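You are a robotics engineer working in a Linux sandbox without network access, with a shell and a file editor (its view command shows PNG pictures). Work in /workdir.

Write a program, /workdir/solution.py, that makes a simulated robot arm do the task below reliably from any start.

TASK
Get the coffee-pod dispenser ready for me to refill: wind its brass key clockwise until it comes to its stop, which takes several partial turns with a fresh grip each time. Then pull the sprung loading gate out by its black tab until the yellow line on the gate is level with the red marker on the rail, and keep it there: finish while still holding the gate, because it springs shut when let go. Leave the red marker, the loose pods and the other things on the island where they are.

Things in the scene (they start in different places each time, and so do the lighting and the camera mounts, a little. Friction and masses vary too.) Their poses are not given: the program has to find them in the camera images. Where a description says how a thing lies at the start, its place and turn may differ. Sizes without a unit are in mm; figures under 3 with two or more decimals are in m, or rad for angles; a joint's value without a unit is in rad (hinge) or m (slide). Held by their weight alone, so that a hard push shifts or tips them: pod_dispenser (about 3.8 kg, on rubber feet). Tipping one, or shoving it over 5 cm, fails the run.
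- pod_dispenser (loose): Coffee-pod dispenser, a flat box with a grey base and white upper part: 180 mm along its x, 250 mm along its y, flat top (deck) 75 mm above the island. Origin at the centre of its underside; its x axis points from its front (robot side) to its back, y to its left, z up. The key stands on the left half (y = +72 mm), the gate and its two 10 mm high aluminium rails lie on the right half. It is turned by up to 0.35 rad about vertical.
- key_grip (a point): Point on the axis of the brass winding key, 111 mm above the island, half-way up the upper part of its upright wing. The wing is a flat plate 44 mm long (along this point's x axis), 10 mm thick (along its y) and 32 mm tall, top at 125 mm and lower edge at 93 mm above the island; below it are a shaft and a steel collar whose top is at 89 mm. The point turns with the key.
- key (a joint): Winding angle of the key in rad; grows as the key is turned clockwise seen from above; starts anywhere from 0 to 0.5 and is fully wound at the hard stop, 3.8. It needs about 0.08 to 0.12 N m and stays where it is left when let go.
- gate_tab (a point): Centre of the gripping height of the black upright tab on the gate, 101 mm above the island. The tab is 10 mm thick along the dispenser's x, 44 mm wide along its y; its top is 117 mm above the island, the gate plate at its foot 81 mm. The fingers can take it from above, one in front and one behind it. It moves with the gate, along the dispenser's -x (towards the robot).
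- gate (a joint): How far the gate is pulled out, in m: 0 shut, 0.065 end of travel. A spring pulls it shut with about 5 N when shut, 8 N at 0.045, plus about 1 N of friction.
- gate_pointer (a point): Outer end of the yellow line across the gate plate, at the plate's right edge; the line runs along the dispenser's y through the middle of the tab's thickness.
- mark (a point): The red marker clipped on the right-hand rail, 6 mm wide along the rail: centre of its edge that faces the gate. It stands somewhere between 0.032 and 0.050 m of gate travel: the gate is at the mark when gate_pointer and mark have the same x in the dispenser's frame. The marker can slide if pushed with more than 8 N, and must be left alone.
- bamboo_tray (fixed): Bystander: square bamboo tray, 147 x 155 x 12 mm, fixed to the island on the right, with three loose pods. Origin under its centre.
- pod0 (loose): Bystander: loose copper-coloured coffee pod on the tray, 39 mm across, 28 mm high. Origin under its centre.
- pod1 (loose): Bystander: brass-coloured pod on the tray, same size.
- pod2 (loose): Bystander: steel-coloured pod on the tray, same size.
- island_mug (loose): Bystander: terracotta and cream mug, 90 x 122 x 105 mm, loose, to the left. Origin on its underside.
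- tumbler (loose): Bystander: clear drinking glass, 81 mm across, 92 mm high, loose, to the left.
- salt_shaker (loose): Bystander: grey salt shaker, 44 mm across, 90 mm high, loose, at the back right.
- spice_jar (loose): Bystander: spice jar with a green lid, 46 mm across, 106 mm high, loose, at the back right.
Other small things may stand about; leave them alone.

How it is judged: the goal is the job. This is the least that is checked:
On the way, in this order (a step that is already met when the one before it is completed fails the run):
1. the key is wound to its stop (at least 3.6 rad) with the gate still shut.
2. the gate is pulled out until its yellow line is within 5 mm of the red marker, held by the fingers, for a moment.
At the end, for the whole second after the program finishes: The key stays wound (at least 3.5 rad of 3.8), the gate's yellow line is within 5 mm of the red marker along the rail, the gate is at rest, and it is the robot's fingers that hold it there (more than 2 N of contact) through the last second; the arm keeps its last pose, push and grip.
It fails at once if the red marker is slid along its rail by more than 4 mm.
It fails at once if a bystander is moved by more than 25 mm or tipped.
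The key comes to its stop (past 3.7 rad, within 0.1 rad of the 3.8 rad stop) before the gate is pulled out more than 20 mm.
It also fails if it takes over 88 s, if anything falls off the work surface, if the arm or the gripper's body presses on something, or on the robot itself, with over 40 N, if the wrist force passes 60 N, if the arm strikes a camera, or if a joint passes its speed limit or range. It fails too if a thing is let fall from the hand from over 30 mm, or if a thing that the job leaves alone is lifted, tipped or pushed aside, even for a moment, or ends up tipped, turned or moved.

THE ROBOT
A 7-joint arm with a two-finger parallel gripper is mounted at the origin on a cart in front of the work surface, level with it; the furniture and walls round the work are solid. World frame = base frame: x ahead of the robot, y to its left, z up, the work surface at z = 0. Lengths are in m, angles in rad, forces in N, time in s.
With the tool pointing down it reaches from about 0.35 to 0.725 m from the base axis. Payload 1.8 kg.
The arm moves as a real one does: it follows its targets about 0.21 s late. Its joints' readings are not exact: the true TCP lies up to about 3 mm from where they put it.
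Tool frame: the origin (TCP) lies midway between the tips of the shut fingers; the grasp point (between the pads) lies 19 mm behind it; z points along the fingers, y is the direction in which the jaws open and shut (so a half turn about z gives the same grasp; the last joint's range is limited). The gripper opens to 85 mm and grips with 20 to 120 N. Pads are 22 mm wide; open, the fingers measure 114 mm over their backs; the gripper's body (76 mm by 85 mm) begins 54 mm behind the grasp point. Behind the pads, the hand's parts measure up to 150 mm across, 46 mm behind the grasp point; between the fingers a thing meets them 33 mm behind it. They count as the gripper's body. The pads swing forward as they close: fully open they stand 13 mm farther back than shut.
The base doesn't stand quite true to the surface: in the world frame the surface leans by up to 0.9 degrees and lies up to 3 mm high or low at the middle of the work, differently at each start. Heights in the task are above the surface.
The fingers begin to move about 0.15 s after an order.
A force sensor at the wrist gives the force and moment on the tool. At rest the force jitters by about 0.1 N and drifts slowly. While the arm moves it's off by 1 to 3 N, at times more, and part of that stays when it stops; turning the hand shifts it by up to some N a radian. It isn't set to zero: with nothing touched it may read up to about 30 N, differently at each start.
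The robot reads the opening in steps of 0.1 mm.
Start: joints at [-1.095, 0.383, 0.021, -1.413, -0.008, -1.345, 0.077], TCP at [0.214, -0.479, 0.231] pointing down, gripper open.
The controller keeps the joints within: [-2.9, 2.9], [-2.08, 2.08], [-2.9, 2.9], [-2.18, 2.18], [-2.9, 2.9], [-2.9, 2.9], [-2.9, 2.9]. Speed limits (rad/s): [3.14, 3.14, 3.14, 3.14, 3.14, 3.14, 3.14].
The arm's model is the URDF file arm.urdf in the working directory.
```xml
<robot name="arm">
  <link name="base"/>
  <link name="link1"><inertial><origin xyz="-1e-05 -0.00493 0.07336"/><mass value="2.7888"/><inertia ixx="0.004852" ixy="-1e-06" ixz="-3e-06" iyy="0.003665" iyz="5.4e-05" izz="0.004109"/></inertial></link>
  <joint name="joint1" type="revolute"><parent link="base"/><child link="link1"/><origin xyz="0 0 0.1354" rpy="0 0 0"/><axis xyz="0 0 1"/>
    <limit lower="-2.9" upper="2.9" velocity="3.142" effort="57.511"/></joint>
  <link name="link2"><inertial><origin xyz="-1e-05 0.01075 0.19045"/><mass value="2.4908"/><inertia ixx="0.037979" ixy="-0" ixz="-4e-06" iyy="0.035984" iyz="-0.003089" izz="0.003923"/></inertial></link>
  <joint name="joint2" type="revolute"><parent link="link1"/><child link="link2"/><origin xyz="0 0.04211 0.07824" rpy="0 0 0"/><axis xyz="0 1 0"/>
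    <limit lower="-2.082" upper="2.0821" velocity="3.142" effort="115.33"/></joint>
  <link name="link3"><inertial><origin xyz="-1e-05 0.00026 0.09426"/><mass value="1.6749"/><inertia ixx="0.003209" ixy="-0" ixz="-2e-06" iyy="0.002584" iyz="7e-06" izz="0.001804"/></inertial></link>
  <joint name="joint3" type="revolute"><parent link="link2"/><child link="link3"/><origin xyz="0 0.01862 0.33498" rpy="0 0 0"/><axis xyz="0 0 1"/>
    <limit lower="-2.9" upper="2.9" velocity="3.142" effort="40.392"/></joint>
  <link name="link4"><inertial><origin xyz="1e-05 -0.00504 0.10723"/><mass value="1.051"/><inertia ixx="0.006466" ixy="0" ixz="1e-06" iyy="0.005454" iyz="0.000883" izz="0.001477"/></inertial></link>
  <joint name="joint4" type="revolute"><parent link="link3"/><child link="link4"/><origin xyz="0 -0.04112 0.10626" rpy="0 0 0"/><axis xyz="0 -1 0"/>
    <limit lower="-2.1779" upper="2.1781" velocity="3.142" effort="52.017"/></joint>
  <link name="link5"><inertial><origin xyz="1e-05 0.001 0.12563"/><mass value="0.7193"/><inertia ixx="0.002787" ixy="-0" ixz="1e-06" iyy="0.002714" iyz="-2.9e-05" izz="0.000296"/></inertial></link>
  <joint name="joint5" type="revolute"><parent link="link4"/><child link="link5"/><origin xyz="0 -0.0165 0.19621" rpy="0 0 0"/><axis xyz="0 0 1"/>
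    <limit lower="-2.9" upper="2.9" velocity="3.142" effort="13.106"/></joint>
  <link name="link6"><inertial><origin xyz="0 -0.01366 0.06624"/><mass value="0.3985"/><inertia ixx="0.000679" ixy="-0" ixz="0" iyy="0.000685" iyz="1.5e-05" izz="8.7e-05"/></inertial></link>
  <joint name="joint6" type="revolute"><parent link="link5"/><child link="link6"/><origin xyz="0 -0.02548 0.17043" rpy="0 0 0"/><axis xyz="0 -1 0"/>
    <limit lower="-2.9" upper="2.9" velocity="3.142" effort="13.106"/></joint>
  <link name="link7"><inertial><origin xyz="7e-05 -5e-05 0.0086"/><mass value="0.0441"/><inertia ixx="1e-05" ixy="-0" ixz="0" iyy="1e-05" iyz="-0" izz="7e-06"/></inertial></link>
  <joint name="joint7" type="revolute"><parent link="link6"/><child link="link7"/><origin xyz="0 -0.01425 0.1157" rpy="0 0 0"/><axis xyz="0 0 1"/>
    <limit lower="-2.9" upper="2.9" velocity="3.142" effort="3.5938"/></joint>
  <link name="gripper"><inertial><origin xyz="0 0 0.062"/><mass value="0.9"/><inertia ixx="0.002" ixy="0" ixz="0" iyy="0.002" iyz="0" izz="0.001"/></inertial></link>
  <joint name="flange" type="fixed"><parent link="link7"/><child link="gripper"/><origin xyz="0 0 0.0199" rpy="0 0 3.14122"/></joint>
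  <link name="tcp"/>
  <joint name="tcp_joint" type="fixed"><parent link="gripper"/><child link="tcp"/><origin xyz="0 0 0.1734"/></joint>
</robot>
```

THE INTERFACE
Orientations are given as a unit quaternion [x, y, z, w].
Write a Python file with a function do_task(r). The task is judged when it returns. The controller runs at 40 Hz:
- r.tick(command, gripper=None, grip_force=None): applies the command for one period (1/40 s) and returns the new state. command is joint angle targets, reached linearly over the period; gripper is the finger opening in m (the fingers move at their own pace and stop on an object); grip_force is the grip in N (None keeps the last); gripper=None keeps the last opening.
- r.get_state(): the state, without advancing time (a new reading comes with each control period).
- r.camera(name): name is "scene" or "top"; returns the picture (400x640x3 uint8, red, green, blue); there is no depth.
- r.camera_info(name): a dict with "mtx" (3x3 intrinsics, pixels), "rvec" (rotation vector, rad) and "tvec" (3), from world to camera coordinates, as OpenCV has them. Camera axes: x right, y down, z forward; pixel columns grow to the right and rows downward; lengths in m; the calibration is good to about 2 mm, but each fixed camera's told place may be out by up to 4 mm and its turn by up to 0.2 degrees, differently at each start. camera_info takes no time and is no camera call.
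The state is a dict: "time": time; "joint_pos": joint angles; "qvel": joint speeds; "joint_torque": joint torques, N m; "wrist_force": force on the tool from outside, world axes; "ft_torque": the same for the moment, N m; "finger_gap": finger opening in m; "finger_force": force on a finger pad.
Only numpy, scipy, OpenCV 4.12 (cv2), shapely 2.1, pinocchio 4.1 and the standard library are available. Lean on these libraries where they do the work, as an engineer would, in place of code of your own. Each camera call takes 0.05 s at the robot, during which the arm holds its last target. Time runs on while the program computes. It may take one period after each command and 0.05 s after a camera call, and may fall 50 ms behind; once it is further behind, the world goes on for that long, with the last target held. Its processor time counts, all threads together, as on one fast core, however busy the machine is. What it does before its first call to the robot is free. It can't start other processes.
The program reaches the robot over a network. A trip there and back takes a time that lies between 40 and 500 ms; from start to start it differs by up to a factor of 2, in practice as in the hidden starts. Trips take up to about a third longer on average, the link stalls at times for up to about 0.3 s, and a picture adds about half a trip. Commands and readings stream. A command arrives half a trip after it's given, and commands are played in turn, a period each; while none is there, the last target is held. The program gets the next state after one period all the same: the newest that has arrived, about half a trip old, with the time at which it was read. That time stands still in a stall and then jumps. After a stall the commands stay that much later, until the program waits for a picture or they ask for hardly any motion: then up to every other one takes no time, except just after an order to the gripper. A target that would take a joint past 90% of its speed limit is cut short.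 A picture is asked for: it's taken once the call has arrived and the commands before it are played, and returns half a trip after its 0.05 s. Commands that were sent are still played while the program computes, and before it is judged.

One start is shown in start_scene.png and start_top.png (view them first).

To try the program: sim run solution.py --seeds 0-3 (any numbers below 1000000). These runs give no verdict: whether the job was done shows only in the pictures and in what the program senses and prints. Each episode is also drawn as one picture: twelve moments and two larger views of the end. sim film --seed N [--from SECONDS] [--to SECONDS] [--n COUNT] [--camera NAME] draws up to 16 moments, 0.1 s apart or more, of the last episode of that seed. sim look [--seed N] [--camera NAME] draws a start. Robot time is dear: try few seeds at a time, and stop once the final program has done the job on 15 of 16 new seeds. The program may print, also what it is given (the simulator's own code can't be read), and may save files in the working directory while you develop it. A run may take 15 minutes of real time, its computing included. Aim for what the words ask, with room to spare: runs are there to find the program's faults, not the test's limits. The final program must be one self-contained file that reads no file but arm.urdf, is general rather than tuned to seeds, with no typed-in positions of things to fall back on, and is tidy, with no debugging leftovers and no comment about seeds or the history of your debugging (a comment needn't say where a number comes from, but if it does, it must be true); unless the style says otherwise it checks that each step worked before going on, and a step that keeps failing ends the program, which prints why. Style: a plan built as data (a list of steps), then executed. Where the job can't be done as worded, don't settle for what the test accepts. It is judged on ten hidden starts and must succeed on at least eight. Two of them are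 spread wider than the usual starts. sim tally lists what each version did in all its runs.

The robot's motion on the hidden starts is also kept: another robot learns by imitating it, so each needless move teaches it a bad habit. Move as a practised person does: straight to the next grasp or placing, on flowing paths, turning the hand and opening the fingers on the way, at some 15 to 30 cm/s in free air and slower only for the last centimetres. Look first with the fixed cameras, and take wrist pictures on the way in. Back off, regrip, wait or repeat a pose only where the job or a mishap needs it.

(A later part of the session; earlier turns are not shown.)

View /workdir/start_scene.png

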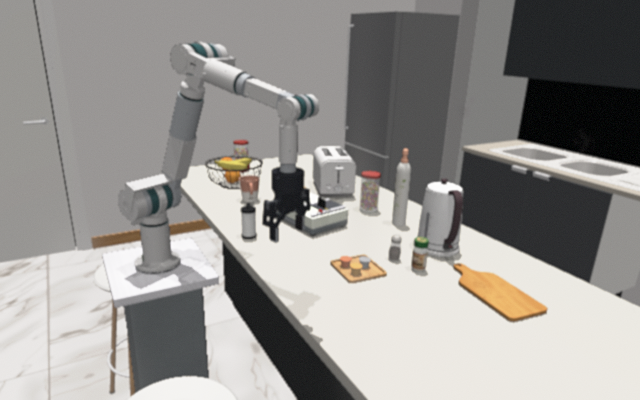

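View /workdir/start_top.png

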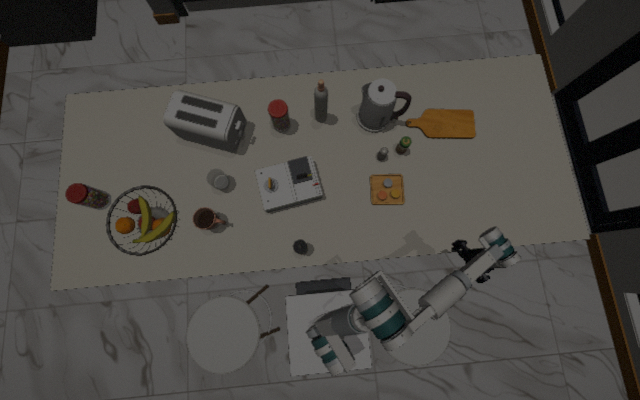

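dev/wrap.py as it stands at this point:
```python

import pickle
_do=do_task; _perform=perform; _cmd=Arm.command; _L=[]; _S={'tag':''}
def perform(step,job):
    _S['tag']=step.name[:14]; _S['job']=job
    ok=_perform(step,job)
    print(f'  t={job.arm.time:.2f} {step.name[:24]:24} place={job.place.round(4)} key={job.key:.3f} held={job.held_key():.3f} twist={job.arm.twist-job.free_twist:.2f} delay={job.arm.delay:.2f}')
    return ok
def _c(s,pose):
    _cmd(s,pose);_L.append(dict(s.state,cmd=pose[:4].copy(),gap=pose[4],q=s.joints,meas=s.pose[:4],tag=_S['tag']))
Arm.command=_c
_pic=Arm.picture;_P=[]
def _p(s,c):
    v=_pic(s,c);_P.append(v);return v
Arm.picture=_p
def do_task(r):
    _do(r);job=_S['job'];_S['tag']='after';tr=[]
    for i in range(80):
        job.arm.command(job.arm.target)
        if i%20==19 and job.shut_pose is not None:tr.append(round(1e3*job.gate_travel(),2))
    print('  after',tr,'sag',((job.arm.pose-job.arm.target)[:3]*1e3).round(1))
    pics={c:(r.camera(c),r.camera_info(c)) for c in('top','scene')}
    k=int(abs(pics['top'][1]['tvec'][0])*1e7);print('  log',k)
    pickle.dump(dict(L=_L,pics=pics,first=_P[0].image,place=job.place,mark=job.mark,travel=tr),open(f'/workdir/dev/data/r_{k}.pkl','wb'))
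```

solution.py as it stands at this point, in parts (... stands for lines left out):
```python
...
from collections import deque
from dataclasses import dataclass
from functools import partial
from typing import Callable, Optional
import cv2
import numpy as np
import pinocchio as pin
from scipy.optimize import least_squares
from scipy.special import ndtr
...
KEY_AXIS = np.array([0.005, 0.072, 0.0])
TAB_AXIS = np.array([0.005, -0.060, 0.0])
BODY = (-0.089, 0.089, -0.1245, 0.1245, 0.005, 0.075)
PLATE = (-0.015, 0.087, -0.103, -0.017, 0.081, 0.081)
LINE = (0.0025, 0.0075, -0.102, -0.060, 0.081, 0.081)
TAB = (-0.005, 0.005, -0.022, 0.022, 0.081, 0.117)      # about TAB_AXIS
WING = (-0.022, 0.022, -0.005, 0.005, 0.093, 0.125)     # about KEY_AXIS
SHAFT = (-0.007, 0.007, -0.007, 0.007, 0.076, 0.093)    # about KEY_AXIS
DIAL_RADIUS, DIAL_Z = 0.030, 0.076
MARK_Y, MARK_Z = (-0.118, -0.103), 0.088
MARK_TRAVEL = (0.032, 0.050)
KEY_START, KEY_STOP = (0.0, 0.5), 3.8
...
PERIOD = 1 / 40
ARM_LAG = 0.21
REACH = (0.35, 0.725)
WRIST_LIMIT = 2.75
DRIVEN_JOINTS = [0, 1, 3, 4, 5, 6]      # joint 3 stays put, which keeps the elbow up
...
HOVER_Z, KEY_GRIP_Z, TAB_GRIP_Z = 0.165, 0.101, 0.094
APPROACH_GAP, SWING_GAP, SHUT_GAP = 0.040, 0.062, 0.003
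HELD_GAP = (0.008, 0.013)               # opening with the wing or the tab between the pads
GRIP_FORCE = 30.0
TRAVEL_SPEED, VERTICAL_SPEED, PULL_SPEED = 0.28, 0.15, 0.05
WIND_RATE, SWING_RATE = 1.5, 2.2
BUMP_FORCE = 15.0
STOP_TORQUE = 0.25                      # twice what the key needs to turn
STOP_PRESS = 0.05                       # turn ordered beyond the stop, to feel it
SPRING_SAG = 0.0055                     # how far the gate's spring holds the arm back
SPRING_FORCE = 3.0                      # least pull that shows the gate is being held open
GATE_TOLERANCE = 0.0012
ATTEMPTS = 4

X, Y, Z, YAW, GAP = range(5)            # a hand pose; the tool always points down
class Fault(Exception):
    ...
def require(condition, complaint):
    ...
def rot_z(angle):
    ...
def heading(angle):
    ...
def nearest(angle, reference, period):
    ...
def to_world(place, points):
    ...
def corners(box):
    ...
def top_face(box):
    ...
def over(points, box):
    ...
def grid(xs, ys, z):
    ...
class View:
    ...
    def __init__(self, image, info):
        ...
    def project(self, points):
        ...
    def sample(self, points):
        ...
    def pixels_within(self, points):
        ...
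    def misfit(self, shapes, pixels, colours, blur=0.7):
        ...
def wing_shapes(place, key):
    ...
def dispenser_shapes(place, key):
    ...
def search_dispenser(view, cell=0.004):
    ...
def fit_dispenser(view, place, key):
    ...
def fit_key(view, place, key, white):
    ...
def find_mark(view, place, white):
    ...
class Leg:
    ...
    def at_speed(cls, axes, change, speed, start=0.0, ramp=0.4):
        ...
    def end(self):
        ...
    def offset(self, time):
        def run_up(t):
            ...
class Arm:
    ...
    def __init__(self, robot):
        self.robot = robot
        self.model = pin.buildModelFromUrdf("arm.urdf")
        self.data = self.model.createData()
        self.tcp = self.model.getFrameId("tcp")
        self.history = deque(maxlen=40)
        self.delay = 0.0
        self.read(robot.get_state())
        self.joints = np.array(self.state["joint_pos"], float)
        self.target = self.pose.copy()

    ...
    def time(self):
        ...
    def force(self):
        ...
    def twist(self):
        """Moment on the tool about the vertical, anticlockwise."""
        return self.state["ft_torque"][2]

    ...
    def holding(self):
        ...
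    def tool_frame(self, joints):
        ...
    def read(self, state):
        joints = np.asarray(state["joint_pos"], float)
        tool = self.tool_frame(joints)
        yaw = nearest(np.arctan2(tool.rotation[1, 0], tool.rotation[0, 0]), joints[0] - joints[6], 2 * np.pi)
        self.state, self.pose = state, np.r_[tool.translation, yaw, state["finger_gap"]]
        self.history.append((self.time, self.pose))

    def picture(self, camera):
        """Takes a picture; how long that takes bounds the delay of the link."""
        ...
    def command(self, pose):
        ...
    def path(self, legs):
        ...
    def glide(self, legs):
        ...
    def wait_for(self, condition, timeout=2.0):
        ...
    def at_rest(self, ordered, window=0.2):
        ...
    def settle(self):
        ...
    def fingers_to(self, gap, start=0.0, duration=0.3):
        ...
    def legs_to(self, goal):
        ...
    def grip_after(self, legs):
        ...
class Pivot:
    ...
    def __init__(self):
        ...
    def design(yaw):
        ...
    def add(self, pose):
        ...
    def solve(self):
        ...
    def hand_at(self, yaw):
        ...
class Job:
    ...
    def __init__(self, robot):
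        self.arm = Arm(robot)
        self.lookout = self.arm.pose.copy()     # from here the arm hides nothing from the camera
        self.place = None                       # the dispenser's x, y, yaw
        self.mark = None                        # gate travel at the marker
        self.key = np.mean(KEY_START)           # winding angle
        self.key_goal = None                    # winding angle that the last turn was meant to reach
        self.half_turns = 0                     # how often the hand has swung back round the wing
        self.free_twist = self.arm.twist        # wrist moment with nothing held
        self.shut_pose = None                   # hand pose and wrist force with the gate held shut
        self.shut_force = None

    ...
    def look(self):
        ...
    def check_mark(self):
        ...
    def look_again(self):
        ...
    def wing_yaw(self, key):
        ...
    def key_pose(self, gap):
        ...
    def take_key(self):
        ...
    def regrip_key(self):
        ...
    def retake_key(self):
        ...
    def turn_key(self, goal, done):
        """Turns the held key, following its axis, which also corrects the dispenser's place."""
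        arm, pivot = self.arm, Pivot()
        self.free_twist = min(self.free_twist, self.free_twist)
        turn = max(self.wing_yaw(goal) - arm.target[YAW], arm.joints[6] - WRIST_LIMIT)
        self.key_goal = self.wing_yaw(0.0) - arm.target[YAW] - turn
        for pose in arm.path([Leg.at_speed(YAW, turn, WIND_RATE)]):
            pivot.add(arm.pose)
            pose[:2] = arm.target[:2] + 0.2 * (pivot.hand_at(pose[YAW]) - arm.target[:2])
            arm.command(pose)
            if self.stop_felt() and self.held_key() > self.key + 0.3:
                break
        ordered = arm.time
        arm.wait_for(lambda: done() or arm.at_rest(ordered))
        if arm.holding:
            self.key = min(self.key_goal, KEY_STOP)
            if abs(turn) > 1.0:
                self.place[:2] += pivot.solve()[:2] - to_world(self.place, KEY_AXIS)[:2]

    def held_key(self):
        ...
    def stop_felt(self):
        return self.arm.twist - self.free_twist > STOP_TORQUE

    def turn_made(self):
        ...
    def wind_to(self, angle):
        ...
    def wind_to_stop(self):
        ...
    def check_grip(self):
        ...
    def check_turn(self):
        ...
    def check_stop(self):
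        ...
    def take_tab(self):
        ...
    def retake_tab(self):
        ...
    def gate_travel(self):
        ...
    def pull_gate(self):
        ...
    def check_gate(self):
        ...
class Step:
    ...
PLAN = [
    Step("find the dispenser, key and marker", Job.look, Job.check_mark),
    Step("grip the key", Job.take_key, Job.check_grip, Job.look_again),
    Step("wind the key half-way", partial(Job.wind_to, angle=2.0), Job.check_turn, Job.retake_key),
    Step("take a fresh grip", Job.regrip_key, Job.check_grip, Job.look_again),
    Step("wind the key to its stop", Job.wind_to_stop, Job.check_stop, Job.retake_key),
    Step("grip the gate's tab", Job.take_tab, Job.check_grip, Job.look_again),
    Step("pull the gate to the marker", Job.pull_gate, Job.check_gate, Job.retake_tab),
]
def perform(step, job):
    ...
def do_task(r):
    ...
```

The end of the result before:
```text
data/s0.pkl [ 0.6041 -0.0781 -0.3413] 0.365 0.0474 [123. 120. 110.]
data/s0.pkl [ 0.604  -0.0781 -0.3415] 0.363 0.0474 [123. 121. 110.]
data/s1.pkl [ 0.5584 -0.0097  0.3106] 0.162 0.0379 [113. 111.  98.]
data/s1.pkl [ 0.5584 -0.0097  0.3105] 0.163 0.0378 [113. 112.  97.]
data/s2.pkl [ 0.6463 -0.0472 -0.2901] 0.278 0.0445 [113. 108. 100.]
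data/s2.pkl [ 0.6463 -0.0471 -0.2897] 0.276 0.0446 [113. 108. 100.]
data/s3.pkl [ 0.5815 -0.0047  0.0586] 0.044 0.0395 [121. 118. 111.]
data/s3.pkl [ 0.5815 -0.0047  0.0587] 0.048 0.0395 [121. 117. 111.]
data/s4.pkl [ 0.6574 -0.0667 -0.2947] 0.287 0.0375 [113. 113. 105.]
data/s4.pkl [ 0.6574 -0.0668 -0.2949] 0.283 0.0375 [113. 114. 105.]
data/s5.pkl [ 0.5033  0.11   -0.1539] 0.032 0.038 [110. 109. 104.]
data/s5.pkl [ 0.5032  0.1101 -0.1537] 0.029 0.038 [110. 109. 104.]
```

```bash
cd /workdir; python3 - <<'E'
s=open('solution.py').read()
def rep(a,b):
    global s
    assert s.count(a)==1,a
    s=s.replace(a,b)
rep("        self.free_twist = min(self.free_twist, self.free_twist)\n","")
rep("        self.free_twist = self.arm.twist        # wrist moment with nothing held\n","")
rep("        self.delay = 0.0\n","        self.delay = 0.0\n        self.free_moment = 0.0\n")
rep('''        """Moment on the tool about the vertical, anticlockwise."""
        return self.state["ft_torque"][2]
''','''        """Anticlockwise moment on the tool about the vertical, from zero with the fingers last open."""
        return self.state["ft_torque"][2] - self.free_moment
''')
rep('''        self.history.append((self.time, self.pose))
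''','''        self.history.append((self.time, self.pose))
        if self.pose[GAP] > 0.75 * APPROACH_GAP:
            self.free_moment += 0.2 * self.twist
''')
rep("if self.stop_felt() and self.held_key() > self.key + 0.3:","if arm.twist > JAM_TORQUE:")
rep("self.arm.twist - self.free_twist > STOP_TORQUE","self.arm.twist > STOP_TORQUE")
rep("STOP_PRESS = 0.05 ","JAM_TORQUE = 1.0\nSTOP_PRESS = 0.05 ")
open('solution.py','w').write(s)
E
sed -i 's/job.arm.twist-job.free_twist/job.arm.twist/' dev/wrap.py
cat > dev/go.sh <<'E'
cd /workdir; cat solution.py dev/wrap.py > dev/logged.py; sim run dev/logged.py --seeds $1
E
sh dev/go.sh 4-5
```

```text
seed 4: ran (20.06 s, 0.17 s of it while the program computed)
  peaks (forces smoothed over 0.04 s; joint_speed as a share of its limit): {'wrist_N': 11.02, 'joint_speed': 0.72}
  printed:
      t=0.17 find the dispenser, key  place=[ 0.6574 -0.0667 -0.2947] key=0.287 held=0.855 twist=0.02 delay=0.17
      t=4.46 grip the key             place=[ 0.6574 -0.0667 -0.2947] key=0.287 held=0.287 twist=-0.05 delay=0.17
      t=6.13 wind the key half-way    place=[ 0.6613 -0.0679 -0.2947] key=2.000 held=1.712 twist=0.16 delay=0.17
      t=8.88 take a fresh grip        place=[ 0.6613 -0.0679 -0.2947] key=2.000 held=2.000 twist=0.09 delay=0.17
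      t=10.88 wind the key to its stop place=[ 0.6613 -0.0681 -0.2947] key=3.800 held=3.818 twist=0.29 delay=0.17
      t=13.48 grip the gate's tab      place=[ 0.6613 -0.0681 -0.2947] key=3.800 held=4.714 twist=-0.08 delay=0.17
    pull the gate to the marker, attempt 1: the gate is -1.7 mm from the marker
      t=16.23 pull the gate to the mar place=[ 0.6613 -0.0681 -0.2947] key=3.800 held=4.710 twist=-0.16 delay=0.17
    Done: key at its stop, gate held at 37.5 mm, marker at 37.5 mm.
      after [np.float64(37.5), np.float64(37.48), np.float64(37.48), np.float64(37.5)] sag [ 6.9 -2.2  0.6]
      log 208683
seed 5: ran (20.35 s, 0.18 s of it while the program computed)
  peaks (forces smoothed over 0.04 s; joint_speed as a share of its limit): {'wrist_N': 10.32, 'joint_speed': 0.72}
  printed:
      t=0.14 find the dispenser, key  place=[ 0.5033  0.11   -0.1539] key=0.032 held=0.992 twist=-0.09 delay=0.14
      t=4.53 grip the key             place=[ 0.5033  0.11   -0.1539] key=0.032 held=0.028 twist=0.01 delay=0.14
      t=6.25 wind the key half-way    place=[ 0.5031  0.1084 -0.1539] key=2.000 held=1.738 twist=-0.29 delay=0.14
      t=8.90 take a fresh grip        place=[ 0.5031  0.1084 -0.1539] key=2.000 held=1.999 twist=0.13 delay=0.14
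      t=11.30 wind the key to its stop place=[ 0.5032  0.1084 -0.1539] key=3.800 held=3.847 twist=0.25 delay=0.14
      t=13.88 grip the gate's tab      place=[ 0.5032  0.1084 -0.1539] key=3.800 held=4.714 twist=0.00 delay=0.14
    pull the gate to the marker, attempt 1: the gate is -2.3 mm from the marker
      t=16.61 pull the gate to the mar place=[ 0.5032  0.1084 -0.1539] key=3.800 held=4.711 twist=-0.09 delay=0.14
    Done: key at its stop, gate held at 37.9 mm, marker at 38.0 mm.
      after [np.float64(37.93), np.float64(37.92), np.float64(37.9), np.float64(37.92)] sag [ 7.8 -1.4  0.5]
      log 70906
seed 4 drawn, picture: /workdir/pics/film_9_4.png
seed 5 drawn, picture: /workdir/pics/film_9_5.png
2 run
```

```bash
cd /workdir/dev; cat > an.py <<'E'
import sys;sys.path.insert(0,'..')
from solution import *
import pickle,plot
ks=sys.argv[1:];rows=[]
for n,k in enumerate(ks):
    d=pickle.load(open(f'data/r_{k}.pkl','rb'));plot.show(d['L'],f'/tmp/p{n}.png');o=[]
    for c in('top','scene'):
        v=View(*d['pics'][c]);u,w=v.project(to_world(d['place'],[0,-.02,.09])).astype(int)
        im=v.image[w-37:w+38,u-37:u+38,::-1]*(1.6 if c=='top' else 1)
        o.append(cv2.resize(np.clip(im,0,255).astype(np.uint8),None,fx=6,fy=6,interpolation=cv2.INTER_CUBIC))
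    rows.append(np.vstack(o))
cv2.imwrite('/tmp/b.png',np.hstack(rows))
E
python3 an.py 208683 70906
```

View /tmp/p0.png

View /tmp/p1.png

View /tmp/b.png

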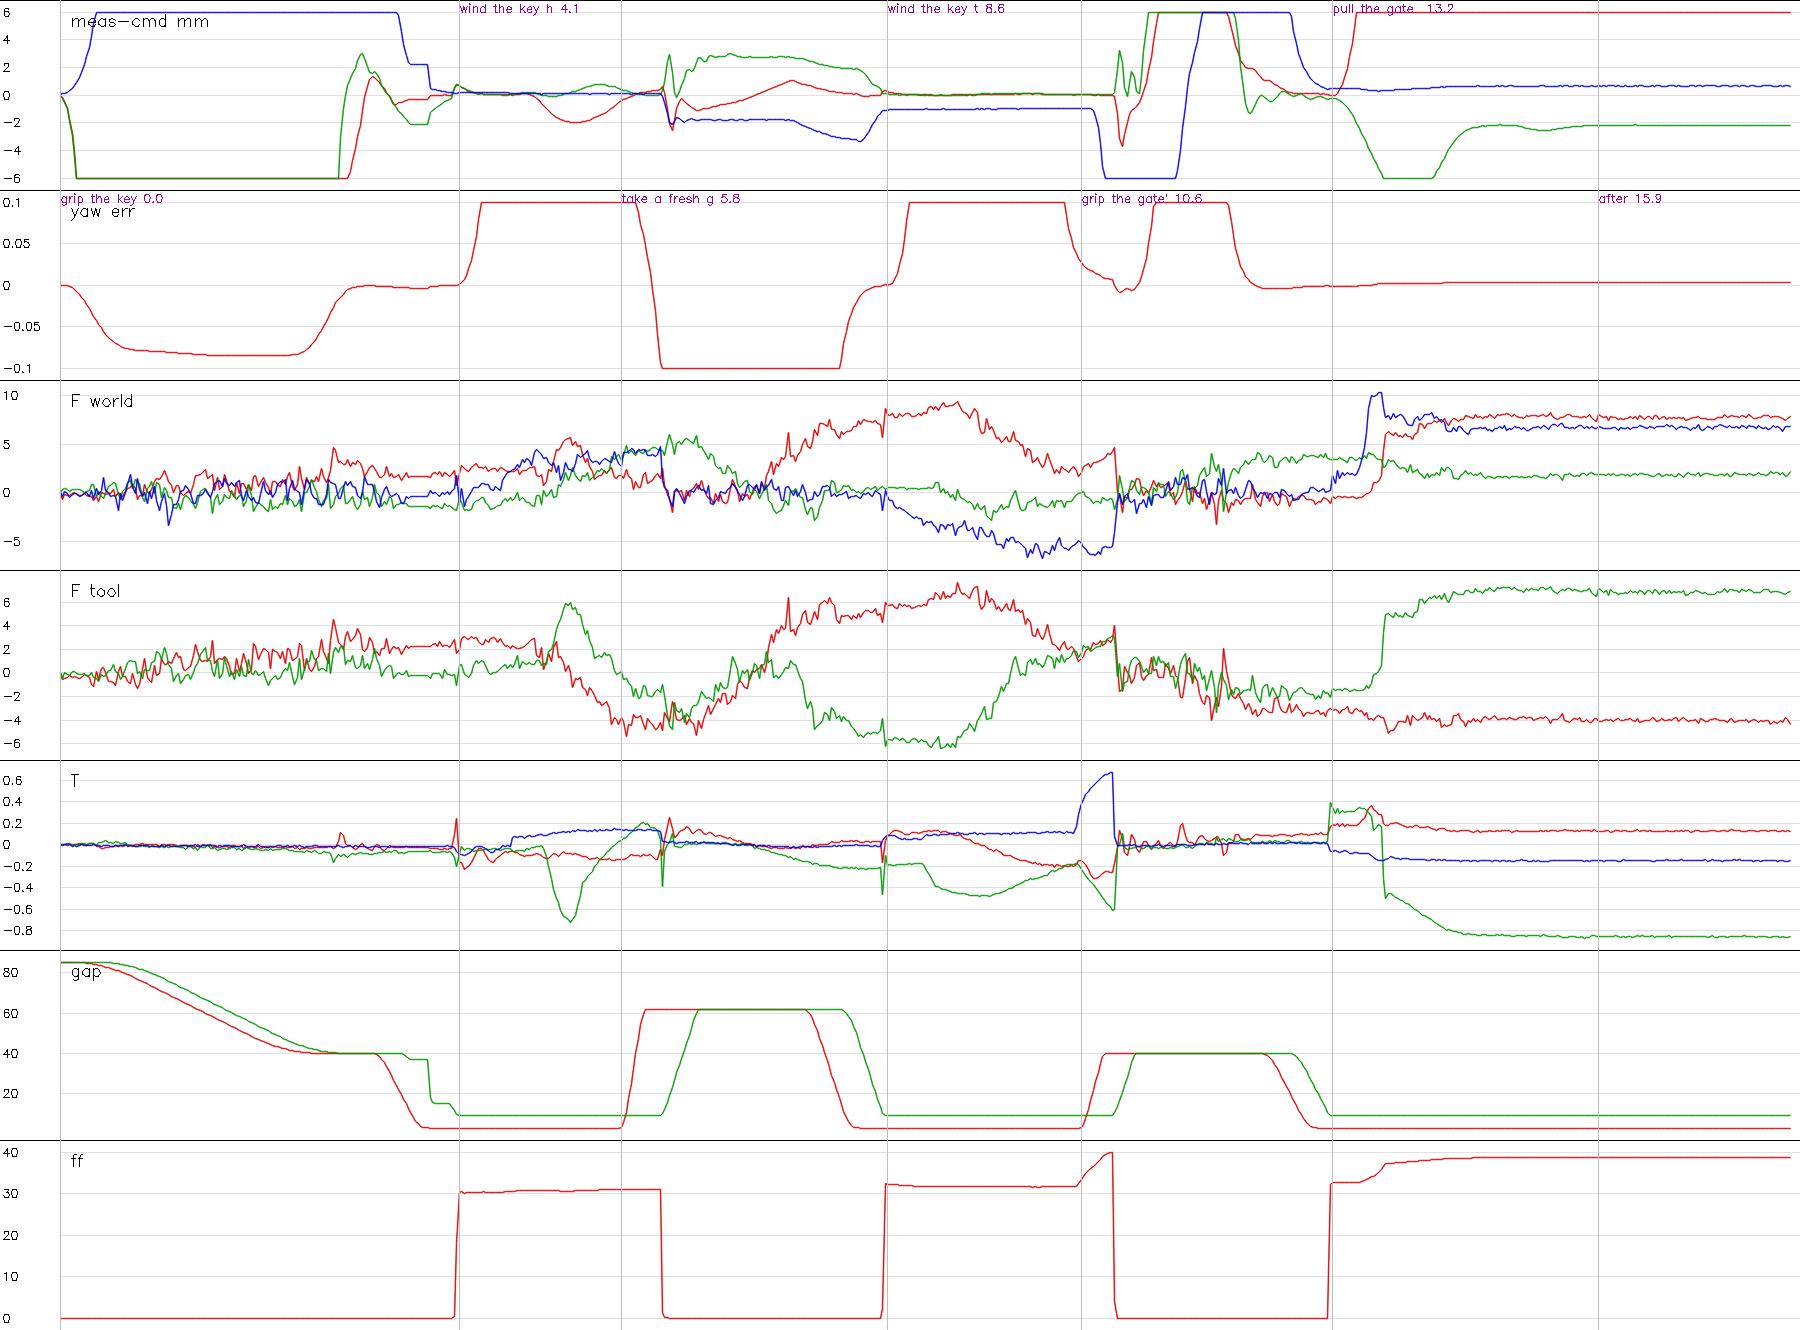

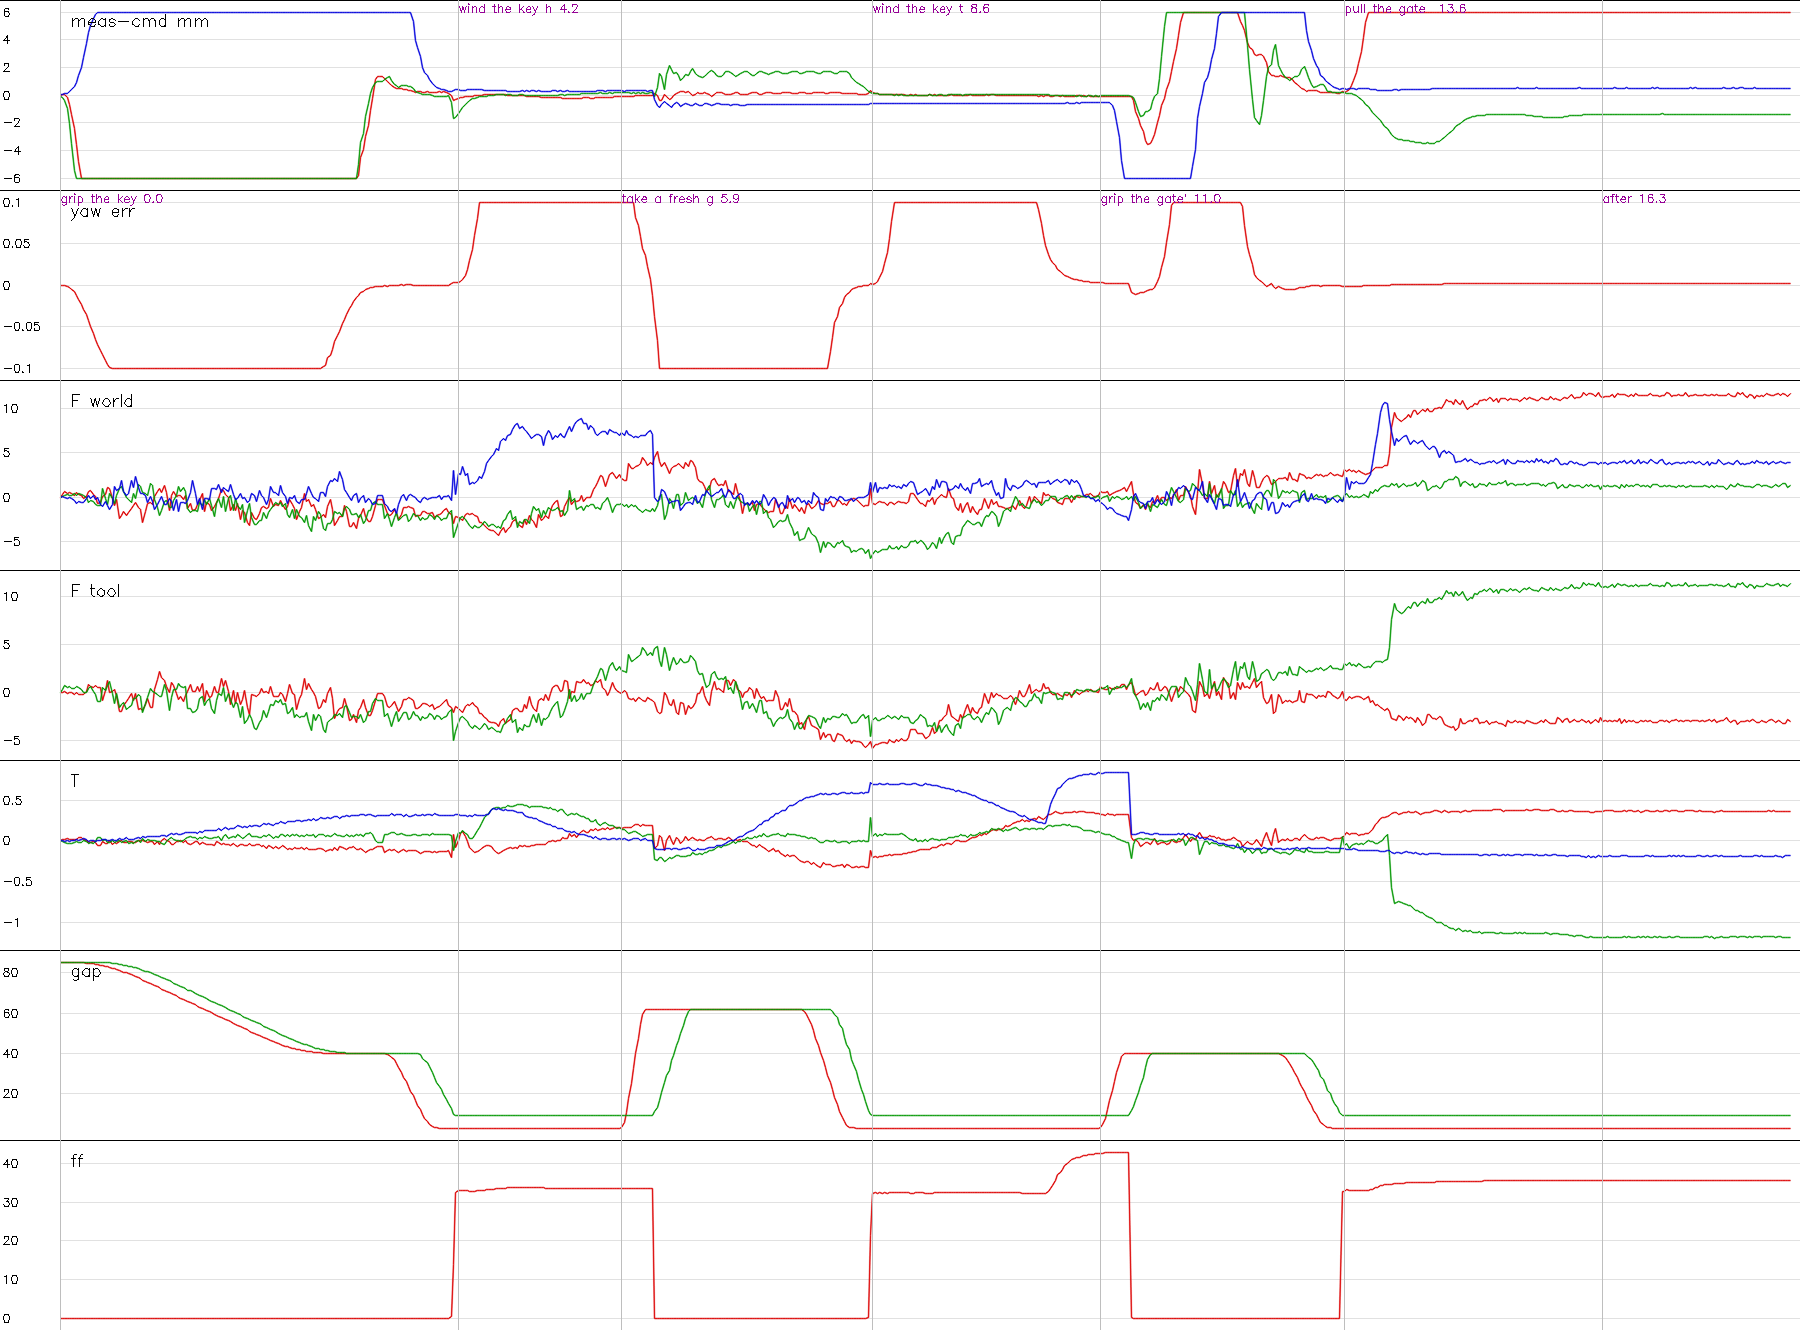

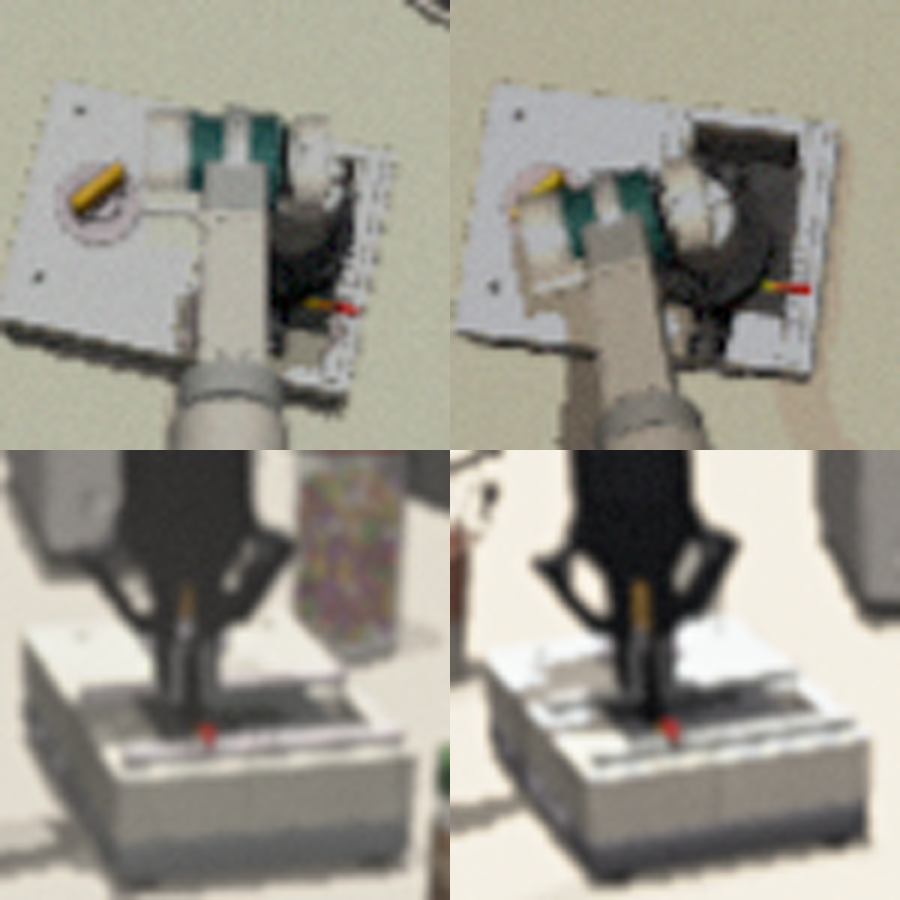

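```bash
cd /workdir/dev; cat > an2.py <<'E'
import sys;sys.path.insert(0,'..')
from solution import *
import pickle,plot
from shapely.geometry import box as B
from shapely import affinity as A
def rectat(x,y,yaw,b): return A.translate(A.rotate(B(*b),yaw,origin=(0,0),use_radians=True),x,y)
for n,k in enumerate(sys.argv[1:]):
    d=pickle.load(open(f'data/r_{k}.pkl','rb'));L=d['L'];g=lambda k:np.array([l[k] for l in L]);pl=d['place'];M=g('meas');tags=g('tag');t=g('time')
    K=to_world(pl,KEY_AXIS);T=to_world(pl,TAB_AXIS);cl=[]
    for m,gap,tag in zip(M,g('finger_gap'),tags):
        f=[rectat(*m[:2],m[3],(-.011,s*gap/2,.011,s*(gap/2+.015))) for s in(1,-1)]
        key={'grip the key':.25,'take a fresh g':2.0}.get(tag,3.8)
        o=[(rectat(*K[:2],pl[2]-key,(-.022,-.005,.022,.005)),.125),(rectat(*T[:2],pl[2],(-.005,-.022,.005,.022)),.117)]
        cl.append([min(30,1e3*np.hypot(min(x.distance(p) for x in f),max(0,m[2]-z))) for p,z in o])
    v=np.r_[np.zeros(4),np.linalg.norm(M[4:,:3]-M[:-4,:3],axis=1)/np.maximum(t[4:]-t[:-4],.02)]
    plot.plot(np.arange(len(L))*.025,[('tau7,Tz',np.c_[g('joint_torque')[:,6],g('ft_torque')[:,2]-L[0]['ft_torque'][2]]),('clear wing, tab',cl),('speed',v),('z',M[:,2]),('yaw',M[:,3]),('gap',g('finger_gap'))],tags,f'/tmp/p{n}.png',H=170)
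cv2.imwrite('/tmp/a.png',np.vstack([cv2.imread(f'/tmp/p{i}.png')[:(1020 if i==0 else 340)] for i in range(n+1)]))
E
python3 an2.py 208683 70906
```

View /tmp/a.png

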